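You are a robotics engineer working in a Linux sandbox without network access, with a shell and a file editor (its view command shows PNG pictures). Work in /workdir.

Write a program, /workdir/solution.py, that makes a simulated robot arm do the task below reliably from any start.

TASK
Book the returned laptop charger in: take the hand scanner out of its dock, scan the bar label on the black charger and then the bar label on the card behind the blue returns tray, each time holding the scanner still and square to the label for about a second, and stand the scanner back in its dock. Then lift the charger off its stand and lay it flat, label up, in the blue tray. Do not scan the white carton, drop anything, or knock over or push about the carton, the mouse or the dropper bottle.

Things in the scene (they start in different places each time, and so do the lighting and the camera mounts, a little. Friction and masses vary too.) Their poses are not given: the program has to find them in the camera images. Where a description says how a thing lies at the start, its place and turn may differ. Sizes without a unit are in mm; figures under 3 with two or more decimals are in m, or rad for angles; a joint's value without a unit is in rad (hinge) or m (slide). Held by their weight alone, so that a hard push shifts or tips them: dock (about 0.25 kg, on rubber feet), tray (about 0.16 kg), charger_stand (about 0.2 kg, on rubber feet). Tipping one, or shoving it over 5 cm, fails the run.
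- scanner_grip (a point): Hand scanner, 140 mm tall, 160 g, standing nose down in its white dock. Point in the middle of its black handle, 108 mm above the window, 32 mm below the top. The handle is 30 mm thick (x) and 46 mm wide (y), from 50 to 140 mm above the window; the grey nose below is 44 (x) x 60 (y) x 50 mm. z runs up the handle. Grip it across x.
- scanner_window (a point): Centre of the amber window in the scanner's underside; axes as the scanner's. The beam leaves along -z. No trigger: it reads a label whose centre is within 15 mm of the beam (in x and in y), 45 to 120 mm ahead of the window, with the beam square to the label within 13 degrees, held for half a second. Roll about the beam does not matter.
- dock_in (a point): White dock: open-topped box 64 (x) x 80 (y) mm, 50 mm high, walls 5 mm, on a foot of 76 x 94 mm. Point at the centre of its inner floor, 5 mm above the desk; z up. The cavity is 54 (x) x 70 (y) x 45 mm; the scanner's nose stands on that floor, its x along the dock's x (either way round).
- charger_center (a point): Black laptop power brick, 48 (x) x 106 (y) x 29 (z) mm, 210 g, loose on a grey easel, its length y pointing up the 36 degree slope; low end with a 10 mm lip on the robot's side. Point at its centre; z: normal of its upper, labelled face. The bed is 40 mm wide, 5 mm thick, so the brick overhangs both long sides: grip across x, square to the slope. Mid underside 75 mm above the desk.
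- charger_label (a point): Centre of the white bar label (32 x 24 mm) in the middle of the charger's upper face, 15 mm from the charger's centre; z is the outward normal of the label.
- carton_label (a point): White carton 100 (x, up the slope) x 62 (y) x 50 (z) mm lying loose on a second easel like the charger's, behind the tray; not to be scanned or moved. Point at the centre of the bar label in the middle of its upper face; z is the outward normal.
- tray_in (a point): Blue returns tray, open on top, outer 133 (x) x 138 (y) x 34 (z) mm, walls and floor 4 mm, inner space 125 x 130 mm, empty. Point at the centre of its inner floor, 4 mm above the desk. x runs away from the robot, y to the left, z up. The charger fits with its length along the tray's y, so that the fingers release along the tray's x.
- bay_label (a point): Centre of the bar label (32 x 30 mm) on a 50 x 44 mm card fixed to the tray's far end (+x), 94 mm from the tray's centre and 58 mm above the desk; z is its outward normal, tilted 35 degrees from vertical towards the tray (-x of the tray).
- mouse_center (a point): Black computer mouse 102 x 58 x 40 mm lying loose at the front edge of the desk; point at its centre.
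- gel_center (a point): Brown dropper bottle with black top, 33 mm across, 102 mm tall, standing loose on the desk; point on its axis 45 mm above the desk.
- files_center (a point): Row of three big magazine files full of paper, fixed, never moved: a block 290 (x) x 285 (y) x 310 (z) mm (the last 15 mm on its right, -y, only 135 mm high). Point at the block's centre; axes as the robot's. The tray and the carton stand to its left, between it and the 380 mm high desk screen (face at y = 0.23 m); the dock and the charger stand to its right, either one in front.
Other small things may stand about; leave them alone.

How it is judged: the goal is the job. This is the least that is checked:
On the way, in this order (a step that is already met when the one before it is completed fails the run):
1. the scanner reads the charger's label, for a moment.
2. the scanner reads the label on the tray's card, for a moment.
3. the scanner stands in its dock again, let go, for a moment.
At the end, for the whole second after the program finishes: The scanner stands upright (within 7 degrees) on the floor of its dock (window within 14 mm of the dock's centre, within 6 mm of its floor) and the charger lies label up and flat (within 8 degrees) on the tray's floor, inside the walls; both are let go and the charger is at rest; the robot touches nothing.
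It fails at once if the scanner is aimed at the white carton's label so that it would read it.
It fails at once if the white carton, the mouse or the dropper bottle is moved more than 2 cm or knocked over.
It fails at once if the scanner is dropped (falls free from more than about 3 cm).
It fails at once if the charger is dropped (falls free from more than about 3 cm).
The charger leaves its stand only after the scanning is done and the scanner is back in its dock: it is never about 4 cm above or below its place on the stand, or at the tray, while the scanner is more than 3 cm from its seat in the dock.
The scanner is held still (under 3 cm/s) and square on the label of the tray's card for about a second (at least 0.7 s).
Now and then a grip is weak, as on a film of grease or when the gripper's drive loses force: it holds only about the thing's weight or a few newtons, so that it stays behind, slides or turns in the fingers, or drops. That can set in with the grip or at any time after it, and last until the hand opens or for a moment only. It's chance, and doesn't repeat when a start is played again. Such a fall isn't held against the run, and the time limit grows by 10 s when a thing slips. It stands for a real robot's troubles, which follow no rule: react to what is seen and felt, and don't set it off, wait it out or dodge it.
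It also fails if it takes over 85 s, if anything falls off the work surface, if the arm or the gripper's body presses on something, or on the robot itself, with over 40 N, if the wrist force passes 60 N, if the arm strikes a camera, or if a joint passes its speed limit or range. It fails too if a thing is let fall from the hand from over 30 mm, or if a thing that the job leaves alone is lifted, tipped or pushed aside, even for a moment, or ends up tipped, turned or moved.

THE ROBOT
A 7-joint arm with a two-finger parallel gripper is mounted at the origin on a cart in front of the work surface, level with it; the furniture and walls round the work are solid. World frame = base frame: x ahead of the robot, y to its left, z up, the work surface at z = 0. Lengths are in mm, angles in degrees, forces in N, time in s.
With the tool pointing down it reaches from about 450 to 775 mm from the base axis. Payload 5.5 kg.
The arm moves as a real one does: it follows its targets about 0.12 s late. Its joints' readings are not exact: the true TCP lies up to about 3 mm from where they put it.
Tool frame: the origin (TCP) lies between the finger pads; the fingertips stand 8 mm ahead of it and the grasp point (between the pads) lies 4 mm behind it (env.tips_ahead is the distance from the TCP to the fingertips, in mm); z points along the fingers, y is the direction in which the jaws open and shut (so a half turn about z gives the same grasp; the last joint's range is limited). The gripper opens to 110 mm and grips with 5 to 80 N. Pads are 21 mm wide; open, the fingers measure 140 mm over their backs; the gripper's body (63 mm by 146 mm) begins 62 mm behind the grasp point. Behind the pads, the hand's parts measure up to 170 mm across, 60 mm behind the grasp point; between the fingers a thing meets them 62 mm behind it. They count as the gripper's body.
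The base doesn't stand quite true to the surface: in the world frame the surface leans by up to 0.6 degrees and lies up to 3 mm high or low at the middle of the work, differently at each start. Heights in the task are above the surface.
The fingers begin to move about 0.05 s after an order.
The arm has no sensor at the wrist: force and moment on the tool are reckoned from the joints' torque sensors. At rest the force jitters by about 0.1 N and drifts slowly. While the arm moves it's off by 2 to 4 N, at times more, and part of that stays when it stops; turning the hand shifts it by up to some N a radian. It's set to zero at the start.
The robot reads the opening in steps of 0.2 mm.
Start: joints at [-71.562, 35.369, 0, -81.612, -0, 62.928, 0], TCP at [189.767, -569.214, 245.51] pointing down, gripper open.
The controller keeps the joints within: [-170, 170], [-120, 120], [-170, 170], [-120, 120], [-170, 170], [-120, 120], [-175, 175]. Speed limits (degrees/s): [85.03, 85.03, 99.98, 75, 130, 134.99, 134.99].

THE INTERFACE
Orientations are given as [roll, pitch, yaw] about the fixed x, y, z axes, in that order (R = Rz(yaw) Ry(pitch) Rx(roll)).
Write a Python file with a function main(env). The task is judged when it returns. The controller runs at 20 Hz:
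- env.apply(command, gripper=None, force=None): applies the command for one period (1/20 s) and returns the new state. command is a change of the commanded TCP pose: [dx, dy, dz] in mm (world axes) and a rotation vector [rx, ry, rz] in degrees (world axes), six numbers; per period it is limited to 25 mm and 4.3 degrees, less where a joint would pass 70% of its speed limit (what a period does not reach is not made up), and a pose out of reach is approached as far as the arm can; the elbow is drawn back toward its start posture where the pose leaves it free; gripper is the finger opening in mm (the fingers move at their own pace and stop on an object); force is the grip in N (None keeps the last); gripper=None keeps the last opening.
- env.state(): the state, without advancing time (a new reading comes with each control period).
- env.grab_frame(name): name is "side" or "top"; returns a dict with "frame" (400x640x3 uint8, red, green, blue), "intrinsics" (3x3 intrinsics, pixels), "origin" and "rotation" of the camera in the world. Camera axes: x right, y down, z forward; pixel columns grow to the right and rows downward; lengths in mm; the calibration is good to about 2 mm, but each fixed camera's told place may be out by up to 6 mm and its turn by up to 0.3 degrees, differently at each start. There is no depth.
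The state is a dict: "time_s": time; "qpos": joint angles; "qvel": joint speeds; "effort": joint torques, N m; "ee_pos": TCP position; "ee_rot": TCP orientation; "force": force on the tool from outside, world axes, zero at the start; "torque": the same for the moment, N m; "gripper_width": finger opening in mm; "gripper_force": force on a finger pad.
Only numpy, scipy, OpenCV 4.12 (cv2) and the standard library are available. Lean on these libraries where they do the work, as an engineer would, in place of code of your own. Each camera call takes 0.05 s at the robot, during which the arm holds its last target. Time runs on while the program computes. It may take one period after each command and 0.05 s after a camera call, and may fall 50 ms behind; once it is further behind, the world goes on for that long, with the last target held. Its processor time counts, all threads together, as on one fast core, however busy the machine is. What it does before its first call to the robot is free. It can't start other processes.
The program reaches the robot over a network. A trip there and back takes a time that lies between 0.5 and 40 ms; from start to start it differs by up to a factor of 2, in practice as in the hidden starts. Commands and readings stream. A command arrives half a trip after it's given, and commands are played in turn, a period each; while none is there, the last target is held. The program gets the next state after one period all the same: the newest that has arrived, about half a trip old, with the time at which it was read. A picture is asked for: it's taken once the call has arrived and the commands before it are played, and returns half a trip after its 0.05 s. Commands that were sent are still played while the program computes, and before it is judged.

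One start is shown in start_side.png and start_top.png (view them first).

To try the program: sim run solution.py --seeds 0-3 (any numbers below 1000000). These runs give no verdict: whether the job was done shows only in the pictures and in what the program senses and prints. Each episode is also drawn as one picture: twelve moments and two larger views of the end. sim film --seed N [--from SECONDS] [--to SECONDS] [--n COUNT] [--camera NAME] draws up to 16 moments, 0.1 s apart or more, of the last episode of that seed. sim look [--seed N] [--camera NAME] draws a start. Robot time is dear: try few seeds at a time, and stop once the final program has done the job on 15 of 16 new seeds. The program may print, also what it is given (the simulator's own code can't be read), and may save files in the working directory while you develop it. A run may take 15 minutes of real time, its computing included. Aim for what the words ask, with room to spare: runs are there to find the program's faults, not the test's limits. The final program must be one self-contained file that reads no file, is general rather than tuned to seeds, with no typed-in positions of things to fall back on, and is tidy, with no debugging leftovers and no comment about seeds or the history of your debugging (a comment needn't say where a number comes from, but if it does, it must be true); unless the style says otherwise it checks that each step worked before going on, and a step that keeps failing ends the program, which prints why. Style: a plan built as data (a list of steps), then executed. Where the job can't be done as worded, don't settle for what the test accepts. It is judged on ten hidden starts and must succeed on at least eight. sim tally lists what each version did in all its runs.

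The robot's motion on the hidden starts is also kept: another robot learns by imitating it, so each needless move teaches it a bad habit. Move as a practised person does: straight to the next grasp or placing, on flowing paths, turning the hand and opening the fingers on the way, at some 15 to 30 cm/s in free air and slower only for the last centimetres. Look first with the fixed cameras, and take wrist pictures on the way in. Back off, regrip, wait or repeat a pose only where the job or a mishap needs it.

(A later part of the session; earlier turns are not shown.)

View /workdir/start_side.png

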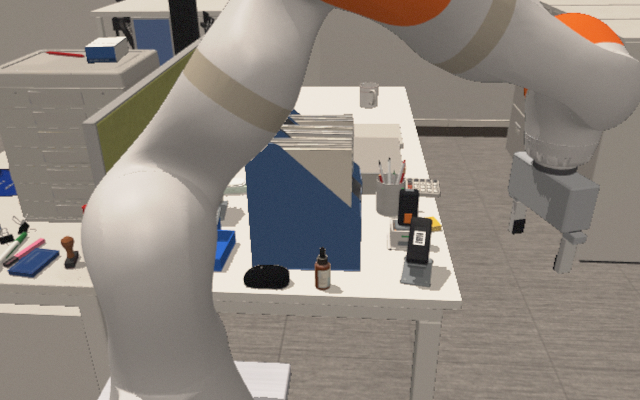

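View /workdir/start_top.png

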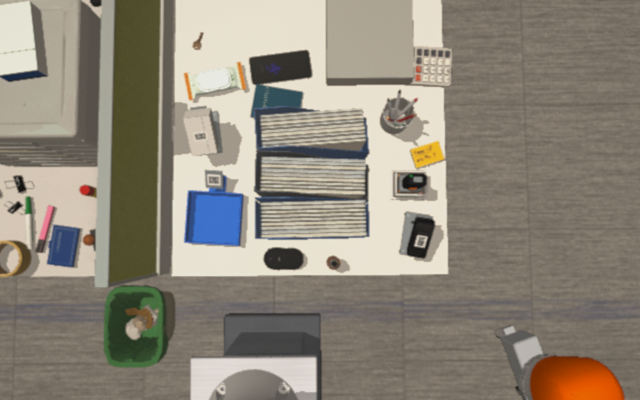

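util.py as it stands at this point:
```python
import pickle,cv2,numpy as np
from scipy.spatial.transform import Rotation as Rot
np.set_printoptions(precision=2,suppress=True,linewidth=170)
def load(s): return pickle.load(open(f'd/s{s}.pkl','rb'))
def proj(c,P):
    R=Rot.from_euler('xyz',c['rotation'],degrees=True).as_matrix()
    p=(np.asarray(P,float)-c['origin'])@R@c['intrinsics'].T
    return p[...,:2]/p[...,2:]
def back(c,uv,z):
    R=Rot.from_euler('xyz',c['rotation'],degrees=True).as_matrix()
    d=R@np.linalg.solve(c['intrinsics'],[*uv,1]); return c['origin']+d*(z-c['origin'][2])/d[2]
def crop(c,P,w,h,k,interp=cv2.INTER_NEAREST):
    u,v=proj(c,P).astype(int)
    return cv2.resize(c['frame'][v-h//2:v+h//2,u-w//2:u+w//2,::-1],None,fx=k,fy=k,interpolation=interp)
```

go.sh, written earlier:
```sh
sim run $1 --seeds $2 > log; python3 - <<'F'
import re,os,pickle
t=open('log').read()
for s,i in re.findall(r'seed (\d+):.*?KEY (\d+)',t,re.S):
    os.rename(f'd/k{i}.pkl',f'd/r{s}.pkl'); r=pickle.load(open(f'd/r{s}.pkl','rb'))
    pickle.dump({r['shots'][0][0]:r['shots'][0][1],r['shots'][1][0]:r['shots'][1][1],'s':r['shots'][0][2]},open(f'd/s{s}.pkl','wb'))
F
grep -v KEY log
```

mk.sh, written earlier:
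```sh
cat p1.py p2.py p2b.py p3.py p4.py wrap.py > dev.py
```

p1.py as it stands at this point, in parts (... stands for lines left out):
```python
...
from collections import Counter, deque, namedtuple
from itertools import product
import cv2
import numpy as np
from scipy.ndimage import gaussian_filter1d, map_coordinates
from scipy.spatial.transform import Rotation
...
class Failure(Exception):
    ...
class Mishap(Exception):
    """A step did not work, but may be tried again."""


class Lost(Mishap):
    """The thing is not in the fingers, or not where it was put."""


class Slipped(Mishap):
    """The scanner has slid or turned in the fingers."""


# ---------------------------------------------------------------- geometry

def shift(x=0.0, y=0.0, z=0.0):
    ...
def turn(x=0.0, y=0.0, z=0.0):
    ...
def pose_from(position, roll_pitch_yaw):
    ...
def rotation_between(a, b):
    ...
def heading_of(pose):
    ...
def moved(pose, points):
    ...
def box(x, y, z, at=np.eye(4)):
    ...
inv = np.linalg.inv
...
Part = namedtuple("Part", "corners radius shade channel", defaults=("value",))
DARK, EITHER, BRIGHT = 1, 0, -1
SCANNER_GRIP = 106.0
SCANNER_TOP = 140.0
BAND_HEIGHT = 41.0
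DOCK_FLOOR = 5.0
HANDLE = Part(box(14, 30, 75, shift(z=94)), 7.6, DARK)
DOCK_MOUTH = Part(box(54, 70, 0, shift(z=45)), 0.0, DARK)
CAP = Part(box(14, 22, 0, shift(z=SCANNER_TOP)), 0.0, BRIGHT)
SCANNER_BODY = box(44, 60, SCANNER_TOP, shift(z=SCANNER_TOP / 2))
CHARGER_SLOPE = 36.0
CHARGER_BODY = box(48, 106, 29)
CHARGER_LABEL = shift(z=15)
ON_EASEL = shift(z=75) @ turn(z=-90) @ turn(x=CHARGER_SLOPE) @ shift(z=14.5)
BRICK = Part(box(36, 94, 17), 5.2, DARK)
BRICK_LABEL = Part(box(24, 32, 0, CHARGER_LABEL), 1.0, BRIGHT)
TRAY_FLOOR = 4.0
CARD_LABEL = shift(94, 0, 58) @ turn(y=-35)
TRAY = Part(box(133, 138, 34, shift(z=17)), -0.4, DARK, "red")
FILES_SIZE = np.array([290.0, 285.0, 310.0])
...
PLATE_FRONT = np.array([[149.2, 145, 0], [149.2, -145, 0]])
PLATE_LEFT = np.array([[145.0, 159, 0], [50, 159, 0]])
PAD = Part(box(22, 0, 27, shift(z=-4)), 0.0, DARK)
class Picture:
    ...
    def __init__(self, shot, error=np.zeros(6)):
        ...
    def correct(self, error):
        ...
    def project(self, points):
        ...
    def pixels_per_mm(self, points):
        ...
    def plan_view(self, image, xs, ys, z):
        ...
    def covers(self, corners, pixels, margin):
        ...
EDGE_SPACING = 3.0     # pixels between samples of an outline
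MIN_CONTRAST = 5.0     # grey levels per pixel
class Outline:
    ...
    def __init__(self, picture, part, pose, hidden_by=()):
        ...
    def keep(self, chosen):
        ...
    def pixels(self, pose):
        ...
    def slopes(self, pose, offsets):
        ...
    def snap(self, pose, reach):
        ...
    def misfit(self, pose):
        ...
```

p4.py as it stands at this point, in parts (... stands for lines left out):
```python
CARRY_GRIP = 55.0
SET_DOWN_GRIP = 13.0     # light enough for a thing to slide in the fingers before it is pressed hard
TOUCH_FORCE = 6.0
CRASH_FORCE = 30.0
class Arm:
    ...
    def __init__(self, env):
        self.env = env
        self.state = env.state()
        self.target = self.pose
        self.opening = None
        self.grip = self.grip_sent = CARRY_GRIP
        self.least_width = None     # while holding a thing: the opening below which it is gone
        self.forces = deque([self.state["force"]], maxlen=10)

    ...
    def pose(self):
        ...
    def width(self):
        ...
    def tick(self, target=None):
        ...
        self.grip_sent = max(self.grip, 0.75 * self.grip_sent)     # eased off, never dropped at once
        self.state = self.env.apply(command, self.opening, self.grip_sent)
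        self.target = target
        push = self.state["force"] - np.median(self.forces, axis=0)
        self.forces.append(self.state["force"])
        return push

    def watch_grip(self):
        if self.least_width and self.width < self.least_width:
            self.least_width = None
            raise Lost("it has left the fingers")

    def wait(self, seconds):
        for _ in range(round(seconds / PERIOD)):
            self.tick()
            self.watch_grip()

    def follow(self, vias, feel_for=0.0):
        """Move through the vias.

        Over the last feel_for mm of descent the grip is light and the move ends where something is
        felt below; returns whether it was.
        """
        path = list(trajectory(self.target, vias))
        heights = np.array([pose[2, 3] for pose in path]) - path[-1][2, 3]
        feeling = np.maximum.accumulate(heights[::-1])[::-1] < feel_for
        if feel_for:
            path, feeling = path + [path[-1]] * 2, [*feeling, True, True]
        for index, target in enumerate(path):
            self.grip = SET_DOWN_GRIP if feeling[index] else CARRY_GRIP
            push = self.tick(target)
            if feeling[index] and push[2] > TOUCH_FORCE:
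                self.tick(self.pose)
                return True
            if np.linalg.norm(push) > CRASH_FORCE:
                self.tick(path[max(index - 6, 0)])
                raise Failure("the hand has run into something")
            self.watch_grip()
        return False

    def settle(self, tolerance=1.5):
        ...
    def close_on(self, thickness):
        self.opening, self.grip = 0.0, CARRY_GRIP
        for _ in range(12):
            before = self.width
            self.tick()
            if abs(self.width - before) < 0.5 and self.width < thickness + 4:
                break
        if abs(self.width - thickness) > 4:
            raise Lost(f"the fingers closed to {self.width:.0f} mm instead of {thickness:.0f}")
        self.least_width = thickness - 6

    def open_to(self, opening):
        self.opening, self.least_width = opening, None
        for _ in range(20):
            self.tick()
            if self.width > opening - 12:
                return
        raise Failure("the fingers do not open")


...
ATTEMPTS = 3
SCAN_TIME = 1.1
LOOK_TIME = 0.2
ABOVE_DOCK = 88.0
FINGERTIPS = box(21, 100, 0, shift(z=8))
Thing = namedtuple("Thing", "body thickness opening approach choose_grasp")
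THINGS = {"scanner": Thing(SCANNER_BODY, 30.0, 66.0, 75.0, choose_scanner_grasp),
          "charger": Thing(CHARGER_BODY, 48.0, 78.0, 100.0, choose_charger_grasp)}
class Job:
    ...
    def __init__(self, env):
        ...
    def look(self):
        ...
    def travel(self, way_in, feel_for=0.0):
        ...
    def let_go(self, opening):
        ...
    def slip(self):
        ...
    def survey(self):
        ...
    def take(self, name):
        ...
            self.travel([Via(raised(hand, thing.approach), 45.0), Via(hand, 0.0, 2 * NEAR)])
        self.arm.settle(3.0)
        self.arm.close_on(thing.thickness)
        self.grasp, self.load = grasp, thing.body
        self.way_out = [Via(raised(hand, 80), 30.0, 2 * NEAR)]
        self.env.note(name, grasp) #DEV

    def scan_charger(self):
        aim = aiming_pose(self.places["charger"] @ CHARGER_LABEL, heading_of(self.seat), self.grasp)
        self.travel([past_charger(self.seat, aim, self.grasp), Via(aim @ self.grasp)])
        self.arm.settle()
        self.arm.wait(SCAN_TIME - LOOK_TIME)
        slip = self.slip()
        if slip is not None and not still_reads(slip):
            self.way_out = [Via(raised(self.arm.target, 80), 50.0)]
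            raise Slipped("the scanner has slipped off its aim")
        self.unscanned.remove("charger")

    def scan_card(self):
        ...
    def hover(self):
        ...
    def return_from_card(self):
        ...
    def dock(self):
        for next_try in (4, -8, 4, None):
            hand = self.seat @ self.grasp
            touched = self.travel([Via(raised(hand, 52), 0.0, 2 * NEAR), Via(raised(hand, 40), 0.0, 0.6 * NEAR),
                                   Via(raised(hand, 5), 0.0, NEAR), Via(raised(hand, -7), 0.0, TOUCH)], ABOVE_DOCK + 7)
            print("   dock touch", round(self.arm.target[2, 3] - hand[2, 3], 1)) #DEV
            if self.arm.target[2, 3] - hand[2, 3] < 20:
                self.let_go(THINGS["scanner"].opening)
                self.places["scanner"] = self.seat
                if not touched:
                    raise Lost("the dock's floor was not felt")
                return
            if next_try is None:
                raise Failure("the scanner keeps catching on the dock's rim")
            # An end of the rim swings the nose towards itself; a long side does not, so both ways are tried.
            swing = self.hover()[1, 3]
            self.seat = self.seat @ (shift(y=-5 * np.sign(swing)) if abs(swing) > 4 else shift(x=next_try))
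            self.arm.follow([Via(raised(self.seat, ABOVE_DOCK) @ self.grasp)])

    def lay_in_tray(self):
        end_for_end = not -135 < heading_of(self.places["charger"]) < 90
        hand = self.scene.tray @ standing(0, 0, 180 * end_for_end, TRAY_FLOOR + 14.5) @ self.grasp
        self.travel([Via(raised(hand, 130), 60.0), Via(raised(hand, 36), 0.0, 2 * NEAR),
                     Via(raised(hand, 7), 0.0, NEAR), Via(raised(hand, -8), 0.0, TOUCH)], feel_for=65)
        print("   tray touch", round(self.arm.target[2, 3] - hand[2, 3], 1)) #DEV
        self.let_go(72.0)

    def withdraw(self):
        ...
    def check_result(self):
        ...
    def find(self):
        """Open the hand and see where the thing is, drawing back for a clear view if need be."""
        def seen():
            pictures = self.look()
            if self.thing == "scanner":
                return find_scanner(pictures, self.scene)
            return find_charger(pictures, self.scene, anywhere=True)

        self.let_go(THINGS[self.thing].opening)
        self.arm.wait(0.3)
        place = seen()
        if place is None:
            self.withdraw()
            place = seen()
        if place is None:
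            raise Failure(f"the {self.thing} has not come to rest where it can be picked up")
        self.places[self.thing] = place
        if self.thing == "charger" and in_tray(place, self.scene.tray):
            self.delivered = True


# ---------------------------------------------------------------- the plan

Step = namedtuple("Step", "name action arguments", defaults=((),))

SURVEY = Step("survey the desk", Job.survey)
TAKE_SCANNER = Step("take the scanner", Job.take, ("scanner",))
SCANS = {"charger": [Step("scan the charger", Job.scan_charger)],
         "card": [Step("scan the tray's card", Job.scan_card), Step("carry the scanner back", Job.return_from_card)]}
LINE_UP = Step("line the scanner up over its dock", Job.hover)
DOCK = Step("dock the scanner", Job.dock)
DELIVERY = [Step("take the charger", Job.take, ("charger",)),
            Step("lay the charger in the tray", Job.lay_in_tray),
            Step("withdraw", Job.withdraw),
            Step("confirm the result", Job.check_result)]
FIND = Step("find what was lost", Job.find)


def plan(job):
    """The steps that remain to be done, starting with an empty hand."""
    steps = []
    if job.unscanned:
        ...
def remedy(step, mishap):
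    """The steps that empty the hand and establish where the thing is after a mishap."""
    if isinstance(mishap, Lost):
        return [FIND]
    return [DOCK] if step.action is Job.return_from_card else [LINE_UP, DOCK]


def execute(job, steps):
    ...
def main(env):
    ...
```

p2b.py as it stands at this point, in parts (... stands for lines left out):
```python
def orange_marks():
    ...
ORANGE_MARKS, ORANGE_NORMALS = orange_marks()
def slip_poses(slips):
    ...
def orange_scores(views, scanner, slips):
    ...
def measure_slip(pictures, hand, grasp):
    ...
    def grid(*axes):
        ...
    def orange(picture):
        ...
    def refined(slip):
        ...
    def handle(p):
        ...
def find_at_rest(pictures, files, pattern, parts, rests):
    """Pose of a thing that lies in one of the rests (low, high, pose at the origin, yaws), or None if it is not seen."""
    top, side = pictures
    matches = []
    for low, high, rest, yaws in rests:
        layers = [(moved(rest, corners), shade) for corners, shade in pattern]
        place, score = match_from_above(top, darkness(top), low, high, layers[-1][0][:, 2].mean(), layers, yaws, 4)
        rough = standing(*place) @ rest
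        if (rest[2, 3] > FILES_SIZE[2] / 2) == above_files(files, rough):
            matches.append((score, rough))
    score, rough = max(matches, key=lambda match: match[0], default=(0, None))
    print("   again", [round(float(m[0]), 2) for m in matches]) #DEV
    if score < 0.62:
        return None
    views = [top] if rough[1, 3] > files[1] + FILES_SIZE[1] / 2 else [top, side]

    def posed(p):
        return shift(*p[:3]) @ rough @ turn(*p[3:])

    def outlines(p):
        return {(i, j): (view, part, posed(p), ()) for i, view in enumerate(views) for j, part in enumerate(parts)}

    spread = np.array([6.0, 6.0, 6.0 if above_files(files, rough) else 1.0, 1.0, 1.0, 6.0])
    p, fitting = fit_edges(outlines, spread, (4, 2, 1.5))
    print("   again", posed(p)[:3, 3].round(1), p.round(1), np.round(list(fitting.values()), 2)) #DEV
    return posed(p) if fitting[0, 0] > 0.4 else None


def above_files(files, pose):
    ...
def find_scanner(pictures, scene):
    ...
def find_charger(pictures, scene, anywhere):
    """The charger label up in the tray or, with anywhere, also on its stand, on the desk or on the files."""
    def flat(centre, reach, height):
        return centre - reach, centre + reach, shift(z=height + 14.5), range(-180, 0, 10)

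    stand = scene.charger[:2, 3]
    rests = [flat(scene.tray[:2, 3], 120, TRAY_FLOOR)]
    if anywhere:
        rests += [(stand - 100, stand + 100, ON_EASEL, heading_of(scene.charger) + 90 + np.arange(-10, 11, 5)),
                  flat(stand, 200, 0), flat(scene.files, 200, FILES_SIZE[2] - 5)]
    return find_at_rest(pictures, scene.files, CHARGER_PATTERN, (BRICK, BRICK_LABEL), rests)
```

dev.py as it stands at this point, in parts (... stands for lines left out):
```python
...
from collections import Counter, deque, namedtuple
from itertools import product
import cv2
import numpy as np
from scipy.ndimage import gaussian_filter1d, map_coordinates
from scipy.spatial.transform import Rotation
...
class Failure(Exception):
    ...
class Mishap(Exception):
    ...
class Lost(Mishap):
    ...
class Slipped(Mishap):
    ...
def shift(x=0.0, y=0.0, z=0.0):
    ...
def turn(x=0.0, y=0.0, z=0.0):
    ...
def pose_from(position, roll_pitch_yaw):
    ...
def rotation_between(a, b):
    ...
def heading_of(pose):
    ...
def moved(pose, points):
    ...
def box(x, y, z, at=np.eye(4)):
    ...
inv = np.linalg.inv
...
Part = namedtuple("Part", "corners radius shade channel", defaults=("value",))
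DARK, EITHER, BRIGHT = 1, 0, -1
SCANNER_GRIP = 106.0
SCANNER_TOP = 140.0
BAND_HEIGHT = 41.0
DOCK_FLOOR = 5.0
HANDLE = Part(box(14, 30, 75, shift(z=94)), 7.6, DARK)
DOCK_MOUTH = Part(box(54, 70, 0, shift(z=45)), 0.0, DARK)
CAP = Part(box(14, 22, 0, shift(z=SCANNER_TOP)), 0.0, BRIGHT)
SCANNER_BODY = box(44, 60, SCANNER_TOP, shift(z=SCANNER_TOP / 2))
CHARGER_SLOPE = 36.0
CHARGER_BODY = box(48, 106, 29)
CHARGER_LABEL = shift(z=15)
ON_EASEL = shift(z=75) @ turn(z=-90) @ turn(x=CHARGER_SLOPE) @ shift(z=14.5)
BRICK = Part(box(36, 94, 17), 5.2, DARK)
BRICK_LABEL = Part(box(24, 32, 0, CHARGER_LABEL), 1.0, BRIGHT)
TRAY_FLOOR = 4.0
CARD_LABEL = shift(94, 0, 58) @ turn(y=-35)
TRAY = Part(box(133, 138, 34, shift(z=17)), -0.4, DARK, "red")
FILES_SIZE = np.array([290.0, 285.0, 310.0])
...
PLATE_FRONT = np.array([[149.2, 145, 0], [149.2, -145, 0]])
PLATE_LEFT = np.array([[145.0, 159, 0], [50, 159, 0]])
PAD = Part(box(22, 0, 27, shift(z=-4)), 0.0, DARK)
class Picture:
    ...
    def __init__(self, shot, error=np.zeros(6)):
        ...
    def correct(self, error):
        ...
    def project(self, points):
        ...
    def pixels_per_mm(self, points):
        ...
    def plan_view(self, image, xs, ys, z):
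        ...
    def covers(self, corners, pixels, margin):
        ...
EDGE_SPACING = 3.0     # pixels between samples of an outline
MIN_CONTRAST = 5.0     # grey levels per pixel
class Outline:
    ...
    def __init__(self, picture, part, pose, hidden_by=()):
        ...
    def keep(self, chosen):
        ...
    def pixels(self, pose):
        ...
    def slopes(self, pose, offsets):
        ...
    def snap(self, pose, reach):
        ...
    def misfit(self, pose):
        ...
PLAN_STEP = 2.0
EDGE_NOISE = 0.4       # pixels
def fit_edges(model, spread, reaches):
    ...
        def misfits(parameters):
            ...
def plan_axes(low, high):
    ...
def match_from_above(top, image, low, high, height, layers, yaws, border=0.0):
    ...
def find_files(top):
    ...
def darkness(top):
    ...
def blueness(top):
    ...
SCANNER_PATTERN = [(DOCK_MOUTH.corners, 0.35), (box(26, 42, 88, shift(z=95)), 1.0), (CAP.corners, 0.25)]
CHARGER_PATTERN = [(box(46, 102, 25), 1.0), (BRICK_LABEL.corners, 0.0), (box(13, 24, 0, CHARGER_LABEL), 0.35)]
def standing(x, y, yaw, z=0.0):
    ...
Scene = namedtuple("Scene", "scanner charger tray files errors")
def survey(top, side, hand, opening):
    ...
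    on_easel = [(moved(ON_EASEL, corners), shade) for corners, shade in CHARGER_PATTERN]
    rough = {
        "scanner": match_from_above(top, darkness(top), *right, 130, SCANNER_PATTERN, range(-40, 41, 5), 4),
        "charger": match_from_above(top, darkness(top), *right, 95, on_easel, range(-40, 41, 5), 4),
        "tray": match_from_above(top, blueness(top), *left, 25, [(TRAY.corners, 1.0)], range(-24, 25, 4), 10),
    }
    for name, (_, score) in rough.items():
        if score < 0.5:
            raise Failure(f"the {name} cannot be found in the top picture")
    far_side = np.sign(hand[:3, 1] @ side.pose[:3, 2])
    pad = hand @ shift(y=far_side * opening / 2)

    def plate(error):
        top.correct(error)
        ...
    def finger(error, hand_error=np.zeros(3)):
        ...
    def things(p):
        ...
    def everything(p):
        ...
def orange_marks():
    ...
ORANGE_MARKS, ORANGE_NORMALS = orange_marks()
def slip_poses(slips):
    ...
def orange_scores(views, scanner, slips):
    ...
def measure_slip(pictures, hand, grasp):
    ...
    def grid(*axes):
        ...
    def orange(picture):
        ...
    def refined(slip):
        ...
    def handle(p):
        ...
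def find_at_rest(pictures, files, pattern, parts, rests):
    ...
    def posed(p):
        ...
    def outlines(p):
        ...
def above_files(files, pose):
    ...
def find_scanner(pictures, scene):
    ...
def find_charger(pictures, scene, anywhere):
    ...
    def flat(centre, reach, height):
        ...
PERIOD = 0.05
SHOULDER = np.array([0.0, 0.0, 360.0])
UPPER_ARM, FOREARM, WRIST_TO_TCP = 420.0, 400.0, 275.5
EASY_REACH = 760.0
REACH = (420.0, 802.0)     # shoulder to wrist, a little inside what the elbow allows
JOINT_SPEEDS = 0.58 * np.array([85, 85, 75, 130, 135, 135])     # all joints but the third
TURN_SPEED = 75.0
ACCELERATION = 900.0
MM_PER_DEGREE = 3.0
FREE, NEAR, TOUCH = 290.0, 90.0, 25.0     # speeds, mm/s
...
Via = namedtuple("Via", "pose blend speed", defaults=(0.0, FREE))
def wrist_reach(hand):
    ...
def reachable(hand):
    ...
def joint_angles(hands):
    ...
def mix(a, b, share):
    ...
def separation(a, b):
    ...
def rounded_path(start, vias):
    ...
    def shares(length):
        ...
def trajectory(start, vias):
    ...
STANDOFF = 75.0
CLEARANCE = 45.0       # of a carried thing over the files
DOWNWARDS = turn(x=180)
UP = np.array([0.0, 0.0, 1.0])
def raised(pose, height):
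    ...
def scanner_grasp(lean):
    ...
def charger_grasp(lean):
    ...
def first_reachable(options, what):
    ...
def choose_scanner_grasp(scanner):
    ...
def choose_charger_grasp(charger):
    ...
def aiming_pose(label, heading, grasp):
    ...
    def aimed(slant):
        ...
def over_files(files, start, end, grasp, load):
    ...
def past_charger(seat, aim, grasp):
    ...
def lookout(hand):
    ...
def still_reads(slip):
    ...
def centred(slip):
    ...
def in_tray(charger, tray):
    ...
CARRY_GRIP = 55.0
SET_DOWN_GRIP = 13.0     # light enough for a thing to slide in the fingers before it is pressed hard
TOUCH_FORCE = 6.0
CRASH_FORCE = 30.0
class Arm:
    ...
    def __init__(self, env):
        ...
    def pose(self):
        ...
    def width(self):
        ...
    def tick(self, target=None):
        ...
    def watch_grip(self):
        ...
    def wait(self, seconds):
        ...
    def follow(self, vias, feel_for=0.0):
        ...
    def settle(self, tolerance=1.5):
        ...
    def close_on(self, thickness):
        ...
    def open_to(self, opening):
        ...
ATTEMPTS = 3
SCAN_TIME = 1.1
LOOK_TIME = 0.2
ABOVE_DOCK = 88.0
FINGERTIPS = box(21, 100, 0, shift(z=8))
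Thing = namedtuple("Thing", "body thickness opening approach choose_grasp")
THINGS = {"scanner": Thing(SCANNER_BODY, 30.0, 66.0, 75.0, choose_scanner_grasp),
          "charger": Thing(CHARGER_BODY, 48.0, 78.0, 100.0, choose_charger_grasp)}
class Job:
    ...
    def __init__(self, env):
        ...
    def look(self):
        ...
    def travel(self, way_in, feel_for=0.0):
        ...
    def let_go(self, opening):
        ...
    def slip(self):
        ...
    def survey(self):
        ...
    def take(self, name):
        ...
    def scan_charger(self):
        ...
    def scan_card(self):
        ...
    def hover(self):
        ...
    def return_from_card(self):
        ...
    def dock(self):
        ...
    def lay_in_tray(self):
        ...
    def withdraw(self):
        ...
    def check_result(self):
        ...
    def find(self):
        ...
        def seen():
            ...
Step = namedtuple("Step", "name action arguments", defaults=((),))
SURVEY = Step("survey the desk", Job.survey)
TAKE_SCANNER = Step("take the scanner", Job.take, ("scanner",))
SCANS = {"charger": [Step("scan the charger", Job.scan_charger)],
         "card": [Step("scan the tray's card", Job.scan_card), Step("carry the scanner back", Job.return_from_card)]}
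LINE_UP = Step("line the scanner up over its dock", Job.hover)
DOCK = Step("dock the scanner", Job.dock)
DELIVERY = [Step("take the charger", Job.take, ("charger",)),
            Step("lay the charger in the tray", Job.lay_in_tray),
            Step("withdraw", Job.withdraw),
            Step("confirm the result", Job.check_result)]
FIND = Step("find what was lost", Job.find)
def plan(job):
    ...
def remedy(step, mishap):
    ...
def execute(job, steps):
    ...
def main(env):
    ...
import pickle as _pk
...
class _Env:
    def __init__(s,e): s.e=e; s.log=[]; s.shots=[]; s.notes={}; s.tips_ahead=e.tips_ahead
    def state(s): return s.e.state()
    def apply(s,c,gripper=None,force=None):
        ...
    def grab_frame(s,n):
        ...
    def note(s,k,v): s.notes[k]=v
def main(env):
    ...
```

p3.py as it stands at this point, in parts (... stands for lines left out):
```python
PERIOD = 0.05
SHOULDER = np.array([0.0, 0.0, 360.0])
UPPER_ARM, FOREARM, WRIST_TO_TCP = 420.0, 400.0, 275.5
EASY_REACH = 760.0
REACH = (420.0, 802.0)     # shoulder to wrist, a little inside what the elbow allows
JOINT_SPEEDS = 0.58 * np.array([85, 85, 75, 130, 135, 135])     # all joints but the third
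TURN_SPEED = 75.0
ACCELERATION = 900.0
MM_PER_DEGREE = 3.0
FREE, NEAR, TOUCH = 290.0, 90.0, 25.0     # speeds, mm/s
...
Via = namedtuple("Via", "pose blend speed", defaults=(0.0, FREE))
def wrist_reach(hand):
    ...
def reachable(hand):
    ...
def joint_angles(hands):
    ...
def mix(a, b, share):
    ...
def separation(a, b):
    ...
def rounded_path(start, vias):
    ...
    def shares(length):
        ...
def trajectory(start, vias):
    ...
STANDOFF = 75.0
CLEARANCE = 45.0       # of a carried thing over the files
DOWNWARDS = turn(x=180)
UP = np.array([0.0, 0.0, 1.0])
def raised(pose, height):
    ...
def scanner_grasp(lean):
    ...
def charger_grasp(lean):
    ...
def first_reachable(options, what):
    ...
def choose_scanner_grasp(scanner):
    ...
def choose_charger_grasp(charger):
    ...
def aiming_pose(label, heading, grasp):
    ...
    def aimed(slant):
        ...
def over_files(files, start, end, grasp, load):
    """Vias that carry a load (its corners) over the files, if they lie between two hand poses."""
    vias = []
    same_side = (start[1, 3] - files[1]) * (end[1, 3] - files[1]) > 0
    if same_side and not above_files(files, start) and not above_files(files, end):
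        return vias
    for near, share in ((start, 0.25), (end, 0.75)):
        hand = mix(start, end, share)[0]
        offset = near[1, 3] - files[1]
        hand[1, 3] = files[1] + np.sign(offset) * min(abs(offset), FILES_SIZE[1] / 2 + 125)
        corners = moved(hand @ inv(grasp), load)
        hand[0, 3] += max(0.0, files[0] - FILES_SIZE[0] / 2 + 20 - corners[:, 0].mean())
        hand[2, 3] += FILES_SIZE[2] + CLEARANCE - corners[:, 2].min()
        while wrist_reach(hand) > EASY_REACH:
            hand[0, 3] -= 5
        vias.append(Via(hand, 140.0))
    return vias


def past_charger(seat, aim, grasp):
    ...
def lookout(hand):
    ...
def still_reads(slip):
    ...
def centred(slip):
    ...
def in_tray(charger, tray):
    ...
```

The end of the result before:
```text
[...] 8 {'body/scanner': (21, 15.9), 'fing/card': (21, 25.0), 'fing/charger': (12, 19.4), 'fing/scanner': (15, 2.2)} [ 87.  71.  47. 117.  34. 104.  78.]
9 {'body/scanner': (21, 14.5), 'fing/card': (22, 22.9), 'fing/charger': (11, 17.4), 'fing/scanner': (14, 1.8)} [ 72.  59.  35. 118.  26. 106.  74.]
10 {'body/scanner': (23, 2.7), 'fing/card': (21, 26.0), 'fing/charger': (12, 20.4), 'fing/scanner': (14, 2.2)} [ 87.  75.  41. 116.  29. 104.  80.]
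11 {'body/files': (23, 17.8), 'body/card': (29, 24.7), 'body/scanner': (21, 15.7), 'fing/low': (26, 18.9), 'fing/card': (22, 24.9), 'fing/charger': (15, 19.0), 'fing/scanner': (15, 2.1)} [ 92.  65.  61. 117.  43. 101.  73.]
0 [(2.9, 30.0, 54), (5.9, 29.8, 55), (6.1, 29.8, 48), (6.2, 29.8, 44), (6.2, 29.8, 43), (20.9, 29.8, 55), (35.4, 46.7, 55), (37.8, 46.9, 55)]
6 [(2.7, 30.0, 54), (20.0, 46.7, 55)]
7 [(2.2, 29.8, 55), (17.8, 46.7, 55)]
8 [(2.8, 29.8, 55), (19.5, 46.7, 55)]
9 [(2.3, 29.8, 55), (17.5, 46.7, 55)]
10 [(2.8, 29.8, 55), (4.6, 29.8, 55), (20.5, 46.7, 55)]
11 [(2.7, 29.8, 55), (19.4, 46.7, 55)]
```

```bash
cd /workdir; cat > ed.py <<'E'
def sub(f,*pairs):
    s=open(f).read()
    for a,b in pairs:
        assert a in s,(f,a); s=s.replace(a,b)
    open(f,'w').write(s)
E
python3 - <<'E'
from ed import sub
sub('p1.py',('''class Slipped(''','''class Loose(Mishap):
    """The grip has slackened just as the thing was lifted."""


class Slipped('''))
sub('p4.py',('''            raise Lost("it has left the fingers")
''','''            raise Lost("it has left the fingers")
        if self.lifting_from is not None:
            if np.linalg.norm((self.pose - self.lifting_from)[:3, 3]) > 25:
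                self.lifting_from = None
            elif self.state["gripper_force"] < 0.86 * CARRY_GRIP:
                self.lifting_from = None
                raise Loose("the force on the pads has dropped")
'''),
("        self.forces = deque","        self.lifting_from = None    # the pose of a new grip, until the hand has moved clear of it\n        self.forces = deque"),
("        self.least_width = thickness - 6\n","        self.least_width, self.lifting_from = thickness - 6, self.target\n"),
("self.opening, self.least_width = opening, None","self.opening, self.least_width, self.lifting_from = opening, None, None"),
("            self.least_width = None\n            raise Lost","            self.least_width = self.lifting_from = None\n            raise Lost"),
('''    def scan_charger(''','''    def put_back(self):
        hand = self.places[self.thing] @ self.grasp
        self.way_out = []
        self.travel([Via(hand, 0.0, 0.6 * NEAR)], feel_for=100)
        self.let_go(THINGS[self.thing].opening)

    def scan_charger('''),
('''        return [FIND]
''','''        return [FIND]
    if isinstance(mishap, Loose):
        return [PUT_BACK]
'''),('FIND = Step','PUT_BACK = Step("put it back for a new grip", Job.put_back)\nFIND = Step'))
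E
sh mk.sh
(cat dev.py; echo "FAULTS=[dict(w=30,after=1.6,n=1,gap=1.0),dict(w=47,after=2.2,n=12,gap=4)]") > f1.py; sh go.sh f1.py 2
(cat dev.py; cat <<'E'
FAULTS=[dict(w=47,after=3.55,n=12,gap=4)]
_sv=Job.survey
def _s(self):
    _sv(self); self.seat=self.seat@shift(y=7.5)
SURVEY=Step("survey",_s)
E
) > f2.py; sh go.sh f2.py 8
(cat dev.py; cat <<'E'
FAULTS=[dict(w=30,after=6.5,n=1,gap=1.0),dict(w=47,after=1.0,n=1,gap=1.)]
_sv=Job.survey
def _s(self):
    _sv(self); self.seat=self.seat@shift(x=7)
SURVEY=Step("survey",_s)
E
) > f3.py; sh go.sh f3.py 9
```

```text
seed 2: ran (25.67 s, 0.3 s of it while the program computed)
  peaks (forces smoothed over 0.04 s; joint_speed as a share of its limit): {'wrist_N': 26.97, 'joint_speed': 0.57}
  printed:
    0.0 survey the desk
    0.0 take the scanner
    2.7 scan the charger
    FAULT 4.28 [ 411. -406.  286.]
       slip 28.4 [ 0.8 -3.   2.8] [ 0.4 -3.   0.6]
    5.7 scan the tray's card
    10.5 carry the scanner back
       slip 31.7 [-0.2 -4.8 -0.8] [-0.3 -5.   0.5]
    14.3 dock the scanner
       dock touch 3.4
    15.8 take the charger
    19.4 lay the charger in the tray
    FAULT 21.6 [ 459. -150.  388.]
    FAULT 21.65 [ 459. -135.  387.]
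    FAULT 21.7 [ 459. -121.  387.]
    FAULT 21.75 [ 459. -106.  386.]
    FAULT 21.8 [459. -92. 386.]
    FAULT 21.85 [459. -78. 385.]
    FAULT 21.9 [459. -63. 385.]
    FAULT 21.95 [459. -49. 384.]
    FAULT 22.0 [459. -34. 383.]
    FAULT 22.05 [459. -20. 381.]
    FAULT 22.1 [459.  -6. 378.]
    FAULT 22.15 [459.   8. 374.]
    Could not lay the charger in the tray: it has left the fingers.
    22.4 find what was lost
       again [0.34, 0.41, 0.37, 0.56]
       again [0.36, 0.41, 0.57]
    Giving up: could not find what was lost: the charger has not come to rest where it can be picked up.
seed 2 drawn, picture: /workdir/pics/film_27_2.png
1 run
seed 8: stopped at 25.73 s: the force at the wrist passed 60 N (25.73 s, 0.14 s of it while the program computed)
  peaks (forces smoothed over 0.04 s; joint_speed as a share of its limit): {'wrist_N': 87.5, 'joint_speed': 0.57}
  printed:
    0.0 survey
    0.0 take the scanner
    2.8 scan the charger
       slip 29.6 [ 0.  -0.8  2.8] [-0.1 -0.7  0.2]
    5.7 scan the tray's card
    10.5 carry the scanner back
       slip 27.4 [-0.2 -2.  -0.8] [-0.2 -2.5 -0.2]
    14.2 dock the scanner
       dock touch 44.7
       slip 28.4 [ 3.8 -1.6  2.4] [ 3.4 -2.1  3.4]
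       slip 27.0 [-1.1  1.  -1.6] [-0.6  0.4 -1. ]
       dock touch -3.0
    18.0 take the charger
    21.5 lay the charger in the tray
    FAULT 25.07 [442. 112. 160.]
    FAULT 25.12 [441. 112. 146.]
    FAULT 25.18 [441. 112. 131.]
    FAULT 25.23 [441. 112. 118.]
    FAULT 25.27 [441. 112. 105.]
    FAULT 25.32 [440. 112.  94.]
    FAULT 25.38 [440. 112.  84.]
    FAULT 25.43 [440. 112.  75.]
    FAULT 25.48 [440. 112.  67.]
    FAULT 25.52 [440. 112.  60.]
    FAULT 25.57 [440. 112.  55.]
    FAULT 25.62 [440. 112.  50.]
seed 8 drawn, picture: /workdir/pics/film_28_8.png
1 run
seed 9: ran (39.48 s, 0.24 s of it while the program computed)
  peaks (forces smoothed over 0.04 s; joint_speed as a share of its limit): {'wrist_N': 28.58, 'joint_speed': 0.54}
  printed:
    0.0 survey
    0.0 take the scanner
    2.2 scan the charger
       slip 25.6 [-1.2  0.  -0.4] [-0.6 -0.4  0.1]
    4.4 scan the tray's card
    FAULT 8.71 [439.  97. 202.]
    9.2 carry the scanner back
       slip 34.3 [ 6.8 -6.8  4. ] [ 6.3 -7.4  1.7]
       slip 32.8 [-0.8 -0.8 -0.8] [-0.1 -1.4 -1.5]
    Could not carry the scanner back: the scanner has slipped, so it may have missed the card.
    13.3 dock the scanner
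       dock touch 44.8
       slip 33.7 [-1.2  1.8 -1.2] [-0.5  1.2 -0.3]
       dock touch 42.1
       slip 33.2 [0.5 5.2 3.2] [0.8 4.6 1.1]
       dock touch -5.3
    18.3 take the scanner
    18.8 scan the tray's card
    23.9 carry the scanner back
       slip 33.3 [-1.2  0.8 -2. ] [-0.4  0.2 -0.1]
    27.6 dock the scanner
       dock touch 12.9
    28.9 take the charger
    31.8 lay the charger in the tray
    FAULT 32.79 [ 543. -420.  260.]
       tray touch 7.2
    36.5 withdraw
    38.0 confirm the result
       again [0.86]
       again [445.7  90.5  18.7] [ 1.6  0.5  0.2 -0.  -0.4 -2.9] [1. 1.]
       again [0.83]
       again [ 419.  -413.3    5.9] [-2.2 -2.2  0.3 -0.1  1.3  5.4] [1.   1.   0.93 0.88]
    The charger is booked in.
seed 9 drawn, picture: /workdir/pics/film_29_9.png
1 run
```

```bash
cd /workdir; python3 - <<'E'
from util import *
r=pickle.load(open('d/r2.pkl','rb'))
cv2.imwrite('t.png',cv2.resize(np.vstack([np.hstack([r['shots'][i][1]['frame'][60:330,130:480,::-1] for i in p]) for p in ((-4,-3),(-2,-1))]),None,fx=2,fy=2))
r=pickle.load(open('d/r9.pkl','rb'))
for c,g,f,s in r['log']:
    t=s['time_s']
    if 27.7<t<28.9 or 13.6<t<14.2: print('%.2f'%t,s['ee_pos'],s['force'],round(s['gripper_width'],1),round(s['gripper_force'],1))
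E
sim film --seed 8 --from 25 --to 25.8 --n 8 --camera top; sim tally | tail -5
```

View /workdir/t.png

```text
13.64 [ 425.74 -412.68  193.65] [-0.27 -0.53 -1.38] 30.0 13.0
13.69 [ 425.74 -412.67  187.01] [ 0.16 -0.74 -2.53] 30.0 13.0
13.74 [ 425.67 -412.6   180.01] [-0.77 -2.24 -5.19] 30.0 13.0
13.79 [ 425.6  -412.51  174.02] [-0.54 -0.75 -4.65] 30.0 13.0
13.84 [ 425.55 -412.47  169.5 ] [-0.55 -1.06 -3.68] 30.0 13.0
13.89 [ 425.56 -412.48  166.03] [-0.45 -0.17 -4.32] 30.0 13.0
13.94 [ 425.58 -412.5   163.04] [-0.64 -1.22 -3.44] 30.0 13.0
13.99 [ 425.59 -412.52  160.24] [-0.89 -3.91 13.51] 30.0 13.0
14.04 [ 425.59 -412.7   158.21] [-3.12 -4.47 21.18] 30.0 13.0
14.09 [ 425.56 -412.67  158.14] [-0.82 -3.04  6.06] 29.8 55.0
14.14 [ 425.56 -412.59  159.33] [-0.03 -0.5  -3.89] 29.8 55.0
14.19 [ 425.54 -412.5   161.36] [ 0.42  0.03 -5.85] 29.8 55.0
27.74 [ 420.53 -409.56  195.92] [ 0.16 -0.89 -2.18] 29.8 41.2
27.79 [ 420.58 -409.58  195.49] [ 0.32 -0.83 -1.97] 29.8 30.9
27.84 [ 420.61 -409.62  194.08] [ 0.05 -0.82 -1.78] 30.0 23.2
27.89 [ 420.65 -409.67  191.09] [-0.64 -0.24 -0.73] 30.0 17.4
27.94 [ 420.68 -409.71  186.11] [-0.32 -0.87 -1.11] 30.0 13.0
27.99 [ 420.68 -409.71  179.48] [-1.62 -1.9  -1.78] 30.0 13.0
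28.04 [ 420.62 -409.63  172.49] [-1.22 -0.54 -4.22] 30.0 13.0
28.09 [ 420.55 -409.56  166.5 ] [-1.37 -2.37 -5.78] 30.0 13.0
28.14 [ 420.5  -409.5   161.96] [-0.53 -0.57 -3.8 ] 30.0 13.0
28.19 [ 420.51 -409.51  158.49] [ 0.8  -1.17 -2.97] 30.0 13.0
28.24 [ 420.53 -409.53  155.51] [-0.33 -1.76 -2.79] 30.0 13.0
28.29 [ 420.54 -409.55  152.7 ] [-0.85 -0.96 -1.83] 30.0 13.0
28.34 [ 420.56 -409.57  149.86] [-0.4  -0.76 -1.05] 30.0 13.0
28.39 [ 420.59 -409.6   146.6 ] [ 0.16  0.09 -1.35] 30.0 13.0
28.44 [ 420.59 -409.61  142.74] [ 0.1 -0.8 -1.3] 30.0 13.0
28.49 [ 420.59 -409.61  138.51] [-0.21 -0.48 -2.32] 30.0 13.0
28.54 [ 420.58 -409.59  134.12] [-0.45 -0.97 -4.03] 30.0 13.0
28.59 [ 420.58 -409.59  129.68] [-0.48 -0.26 -3.63] 30.0 13.0
28.64 [ 420.57 -409.58  125.21] [-0.45 -0.21 -2.99] 30.0 13.0
28.69 [ 420.58 -409.57  120.9 ] [ 3.37 -5.1  18.9 ] 30.0 13.0
28.74 [ 420.86 -409.68  117.93] [ 2.43 -4.01 20.41] 30.0 13.0
28.79 [ 420.77 -409.54  117.63] [ 0.03 -1.04 -4.3 ] 30.0 13.0
28.84 [ 420.58 -409.53  118.99] [-0.79 -1.24 -1.15] 36.8 0.0
28.89 [ 420.59 -409.58  120.09] [-0.68 -0.88 -2.16] 52.5 0.0
picture: /workdir/pics/part_1_8.png
version 6, f1.py: 2 runs, on seeds 0-1; peak wrist force 23 N, highest fall 1 mm, largest shift of a thing to be left alone 0 mm
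version 7, f1.py: 1 runs, on seeds 2; peak wrist force 27 N, highest fall 33 mm, largest shift of a thing to be left alone 0 mm
version 8, f2.py: 1 runs, on seeds 8; peak wrist force 88 N, highest fall 84 mm, largest shift of a thing to be left alone 0 mm
version 9, f3.py: 1 runs, on seeds 9; peak wrist force 29 N, highest fall 0 mm, largest shift of a thing to be left alone 0 mm
The program as it stands hasn't run.
```

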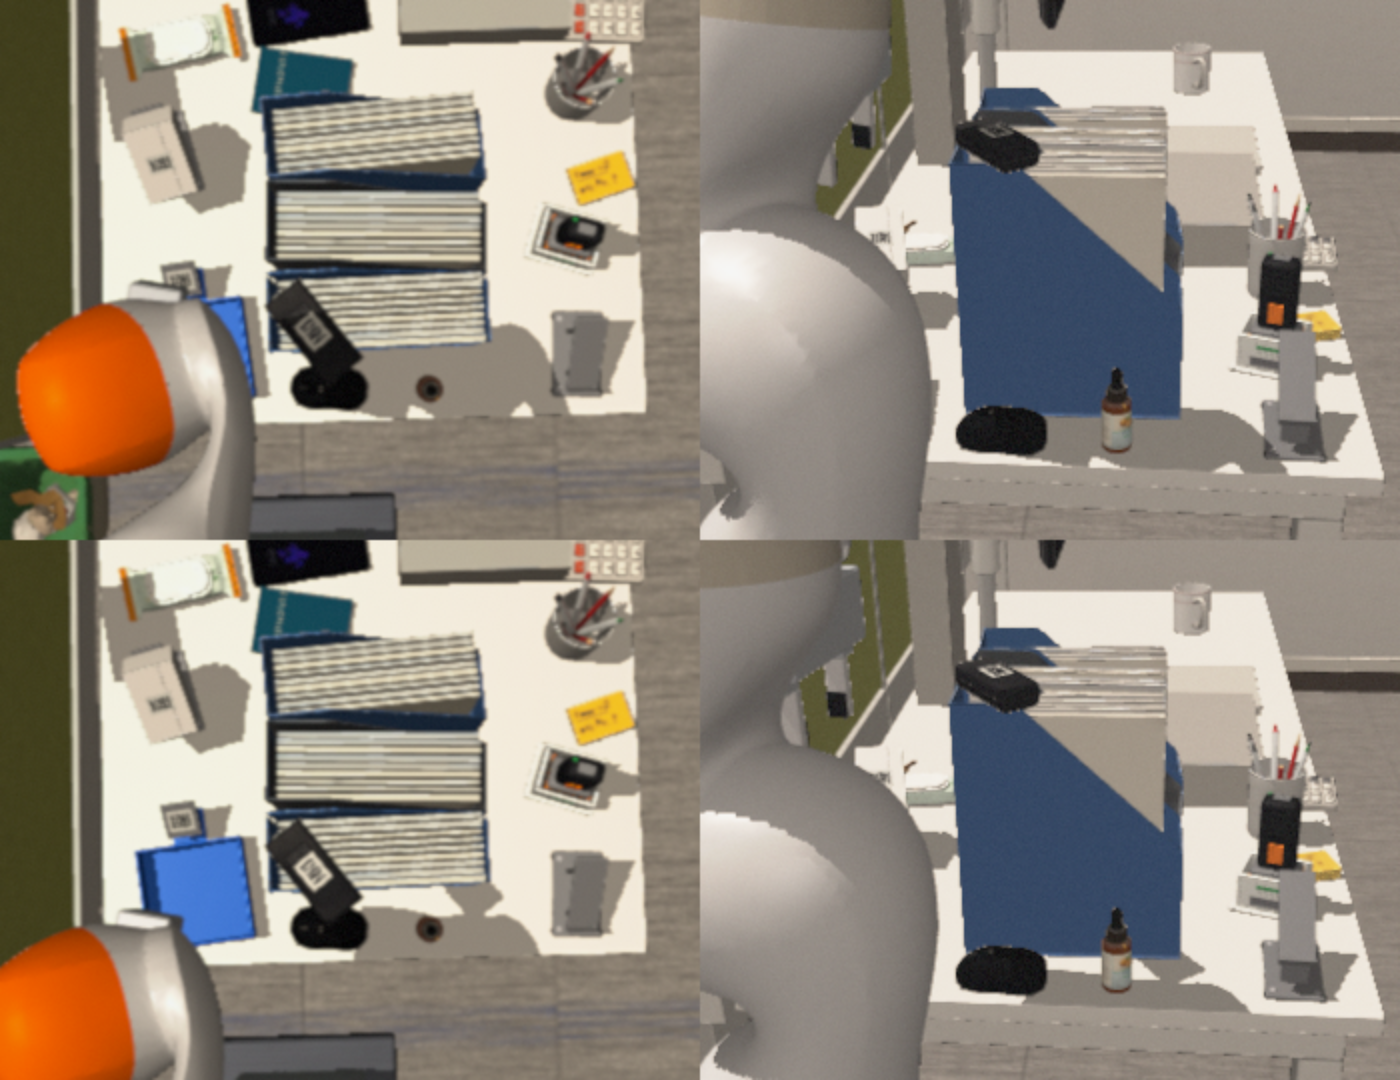

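```bash
cd /workdir; python3 - <<'E'
from ed import sub
sub('p2b.py',("if score < 0.62:","if score < 0.5:"),("flat(scene.files, 200,","flat(scene.files, 230,"),("flat(scene.tray[:2, 3], 120,","flat(scene.tray[:2, 3], 140,"),
('''    spread = np.array([6.0, 6.0, 6.0 if above_files(files, rough) else 1.0, 1.0, 1.0, 6.0])
    p, fitting = fit_edges(outlines, spread, (4, 2, 1.5))''','''    height, tilt = (10.0, 10.0) if above_files(files, rough) else (1.0, 1.0)     # the files' top is uneven
    p, fitting = fit_edges(outlines, np.array([6.0, 6.0, height, tilt, tilt, 6.0]), (6, 4, 2, 1.5) if tilt > 1 else (3, 2, 1.5))'''),
("fitting[0, 0] > 0.4 else","min(fitting[0, 0], fitting[0, 1]) > 0.45 else"))
sub('p3.py',("FILES_SIZE[0] / 2 + 20 -","FILES_SIZE[0] / 2 + 55 -"))
sub('p4.py',("feel_for=65","feel_for=48"),("TOUCH)], ABOVE_DOCK + 7)","TOUCH)], feel_for=88)"),("< 20:\n                self.let_go","< 28:\n                self.let_go"),
('''            self.least_width = self.lifting_from = None
            raise Lost''','''            self.halt()
            raise Lost'''),
('''                self.lifting_from = None
                raise Loose''','''                self.halt()
                raise Loose'''),
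('''                self.tick(path[max(index - 6, 0)])
''','''                self.halt()
'''),
('''        for index, target in enumerate(path):
            self.grip = SET_DOWN_GRIP if feeling[index] else CARRY_GRIP''','''        for target, light in zip(path, feeling):
            self.grip = SET_DOWN_GRIP if light else CARRY_GRIP'''),("if feeling[index] and","if light and"),
('''    def watch_grip(''','''    def halt(self):
        """Stop where the hand is, rather than where it was headed."""
        self.lifting_from = None
        self.tick(mix(self.target, self.pose, 0.7)[0])
        for _ in range(5):
            self.tick()
        self.target = self.pose

    def watch_grip('''),("        self.arm.wait(0.3)\n        place = seen()","        self.arm.wait(0.15)\n        place = seen()"))
E
cat > fc.py <<'E'
from util import *
import sys,time
exec(''.join(open(f'p{i}.py').read() for i in (1,2,'2b',3)))
for f,i in eval(sys.argv[1]):
    r=pickle.load(open(f'd/r{f}.pkl','rb')); S=Scene(*r['notes']['scene'])
    P=[Picture(sh,S.errors[n]) for n,sh,st,_ in r['shots'][i:][:2]]
    t=time.process_time(); T=find_charger(P,S,True); print(f,i,time.process_time()-t, None if T is None else (T[:3,2],heading_of(T)))
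E
python3 fc.py '[(2,-4),(2,-2),(11,-2),(6,-2),(7,-2),(1,-6),(1,-4),(3,0),(4,0)]'; sh mk.sh
(cat dev.py; echo "FAULTS=[dict(w=47,after=2.1,n=3,gap=3)]") > f1.py; sh go.sh f1.py 12 | grep -v FAULT
(cat dev.py; echo "FAULTS=[dict(w=47,after=3.6,n=3,gap=3)]") > f1.py; sh go.sh f1.py 13
```

```text
   again [0.38, 0.41, 0.37, 0.56]
   again [468.7 -88.2 325.4] [-1.3 -0.2  5.9 -0.4  0.5 -2.7] [0.8  1.   0.59 0.9 ]
2 -4 0.20093833900000013 (array([ 0.01, -0.  ,  1.  ]), np.float64(-52.72759670663982))
   again [0.36, 0.41, 0.57]
   again [468.7 -88.3 325.5] [-1.3 -0.3  6.  -0.3  0.4 -2.7] [0.8  1.   0.59 1.  ]
2 -2 0.196081422 (array([ 0.01, -0.  ,  1.  ]), np.float64(-52.653657572706294))
   again [0.86, 0.45, 0.45, 0.42]
   again [456.8 114.2  18.5] [ 1.3 -0.8 -0.  -0.2  0.1  1.6] [1. 1.]
11 -2 0.17071295199999992 (array([-0., -0.,  1.]), np.float64(-178.42302366533173))
   again [0.83, 0.49, 0.5, 0.46]
   again [473.5 105.8  18.8] [ 0.7 -0.3  0.3 -0.2 -0.7  4.9] [0.97 1.  ]
6 -2 0.17639111099999982 (array([-0.01,  0.  ,  1.  ]), np.float64(-5.138093048918224))
   again [0.82, 0.57, 0.51, 0.45]
   again [483.5  92.9  18.5] [ 0.9  0.7  0.   0.1  0.2 -4.5] [1. 1.]
7 -2 0.17784543099999972 (array([-0.,  0.,  1.]), np.float64(175.5447868614254))
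   again [0.34, 0.59, 0.45, 0.43]
   again [ 585.7 -391.6   86.1] [-2.5 -1.8 -0.6 -0.5 -1.3 -4.1] [0.67 1.   0.91 1.  ]
1 -6 0.18606572599999982 (array([-0.53, -0.23,  0.81]), np.float64(-67.99301180437547))
   again [0.34, 0.82, 0.68, 0.43]
   again [ 585.6 -391.7   86. ] [-0.3 -2.5 -0.7 -0.4 -0.2  0.1] [1.   1.   0.85 1.  ]
1 -4 0.15621553900000018 (array([-0.54, -0.21,  0.81]), np.float64(-68.91367146960968))
   again [0.32, 0.78, 0.62, 0.43]
   again [ 416.6 -453.7   83.2] [-1.7 -1.8 -3.6  0.1  0.2 -0. ] [1. 1. 1. 1.]
3 0 0.17681573700000008 (array([-0.59, -0.01,  0.81]), np.float64(-89.0568462500698))
   again [0.33, 0.83, 0.68, 0.44]
   again [ 442.  -439.9   89.6] [-1.8 -0.5  2.8 -0.5 -0.3  0. ] [1. 1. 1. 1.]
4 0 0.16783319299999988 (array([-0.55,  0.18,  0.81]), np.float64(-107.14911714611816))
seed 12: ran (31.78 s, 0.43 s of it while the program computed)
  peaks (forces smoothed over 0.04 s; joint_speed as a share of its limit): {'wrist_N': 23.08, 'joint_speed': 0.51}
  printed:
    0.0 survey the desk
    0.0 take the scanner
    2.5 scan the charger
       slip 26.1 [-2.  -1.2 -1.6] [-1.7 -1.2 -1.9]
    4.7 scan the tray's card
    9.3 carry the scanner back
       slip 30.5 [-0.5 -0.6  0. ] [-0.2 -0.5 -0.4]
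    12.9 dock the scanner
       dock touch -0.4
    14.6 take the charger
    17.8 lay the charger in the tray
    Could not lay the charger in the tray: it has left the fingers.
    20.5 find what was lost
       again [0.31, 0.58, 0.49, 0.43]
       again [ 607.9 -366.3   87.4] [ 2.3  2.1  0.6 -0.7  1.   5.2] [0.4  0.17 0.12 0.36]
       again [0.3, 0.58, 0.49, 0.84]
       again [537.5 -74.1 324. ] [-0.5 -0.1  4.5 -0.2  0.  -1.6] [0.95 1.   0.75 1.  ]
    22.9 take the charger
    25.3 lay the charger in the tray
       tray touch -2.1
    28.8 withdraw
    30.3 confirm the result
       again [0.87]
       again [472.4  93.8  18.4] [-0.3  1.  -0.1 -0.   0.5 -2.4] [1. 1.]
       again [0.86]
       again [ 477.2 -391.2    5.4] [ 0.5 -1.4  0.5 -0.2 -0.2  1.6] [0.73 1.   0.89 0.88]
    The charger is booked in.
seed 12 drawn, picture: /workdir/pics/film_30_12.png
1 run
seed 13: ran (28.81 s, 0.35 s of it while the program computed)
  peaks (forces smoothed over 0.04 s; joint_speed as a share of its limit): {'wrist_N': 23.06, 'joint_speed': 0.58}
  printed:
    0.0 survey the desk
    0.0 take the scanner
    2.9 scan the charger
    Could not scan the charger: the force on the pads has dropped.
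    3.3 put it back for a new grip
    3.8 take the scanner
    4.1 scan the charger
       slip 28.4 [1.2 3.4 2. ] [1.2 2.9 0.8]
    7.1 scan the tray's card
    12.2 carry the scanner back
       slip 37.1 [-0.8 -0.8  1.2] [-0.6 -1.2  0.3]
    16.0 dock the scanner
       dock touch -0.4
    17.7 take the charger
    21.2 lay the charger in the tray
    Could not lay the charger in the tray: the force on the pads has dropped.
    21.7 put it back for a new grip
    22.1 take the charger
    22.4 lay the charger in the tray
    FAULT 24.82 [498. -85. 386.]
    FAULT 24.88 [498. -70. 385.]
    FAULT 24.93 [498. -56. 385.]
    Could not lay the charger in the tray: it has left the fingers.
    25.4 find what was lost
       again [0.43, 0.51, 0.5, 0.42]
       again [ 437.1 -440.    86.2] [-2.6 -0.7 -0.5  0.3 -1.4  1.1] [0.62 0.08 0.32 0.21]
       again [0.55, 0.51, 0.5, 0.42]
       again [552.2  40.9  18.7] [ 0.5 -0.9  0.2 -0.   1.8  2.7] [0.94 0.  ]
    Giving up: could not find what was lost: the charger has not come to rest where it can be picked up.
seed 13 drawn, picture: /workdir/pics/film_31_13.png
1 run
```

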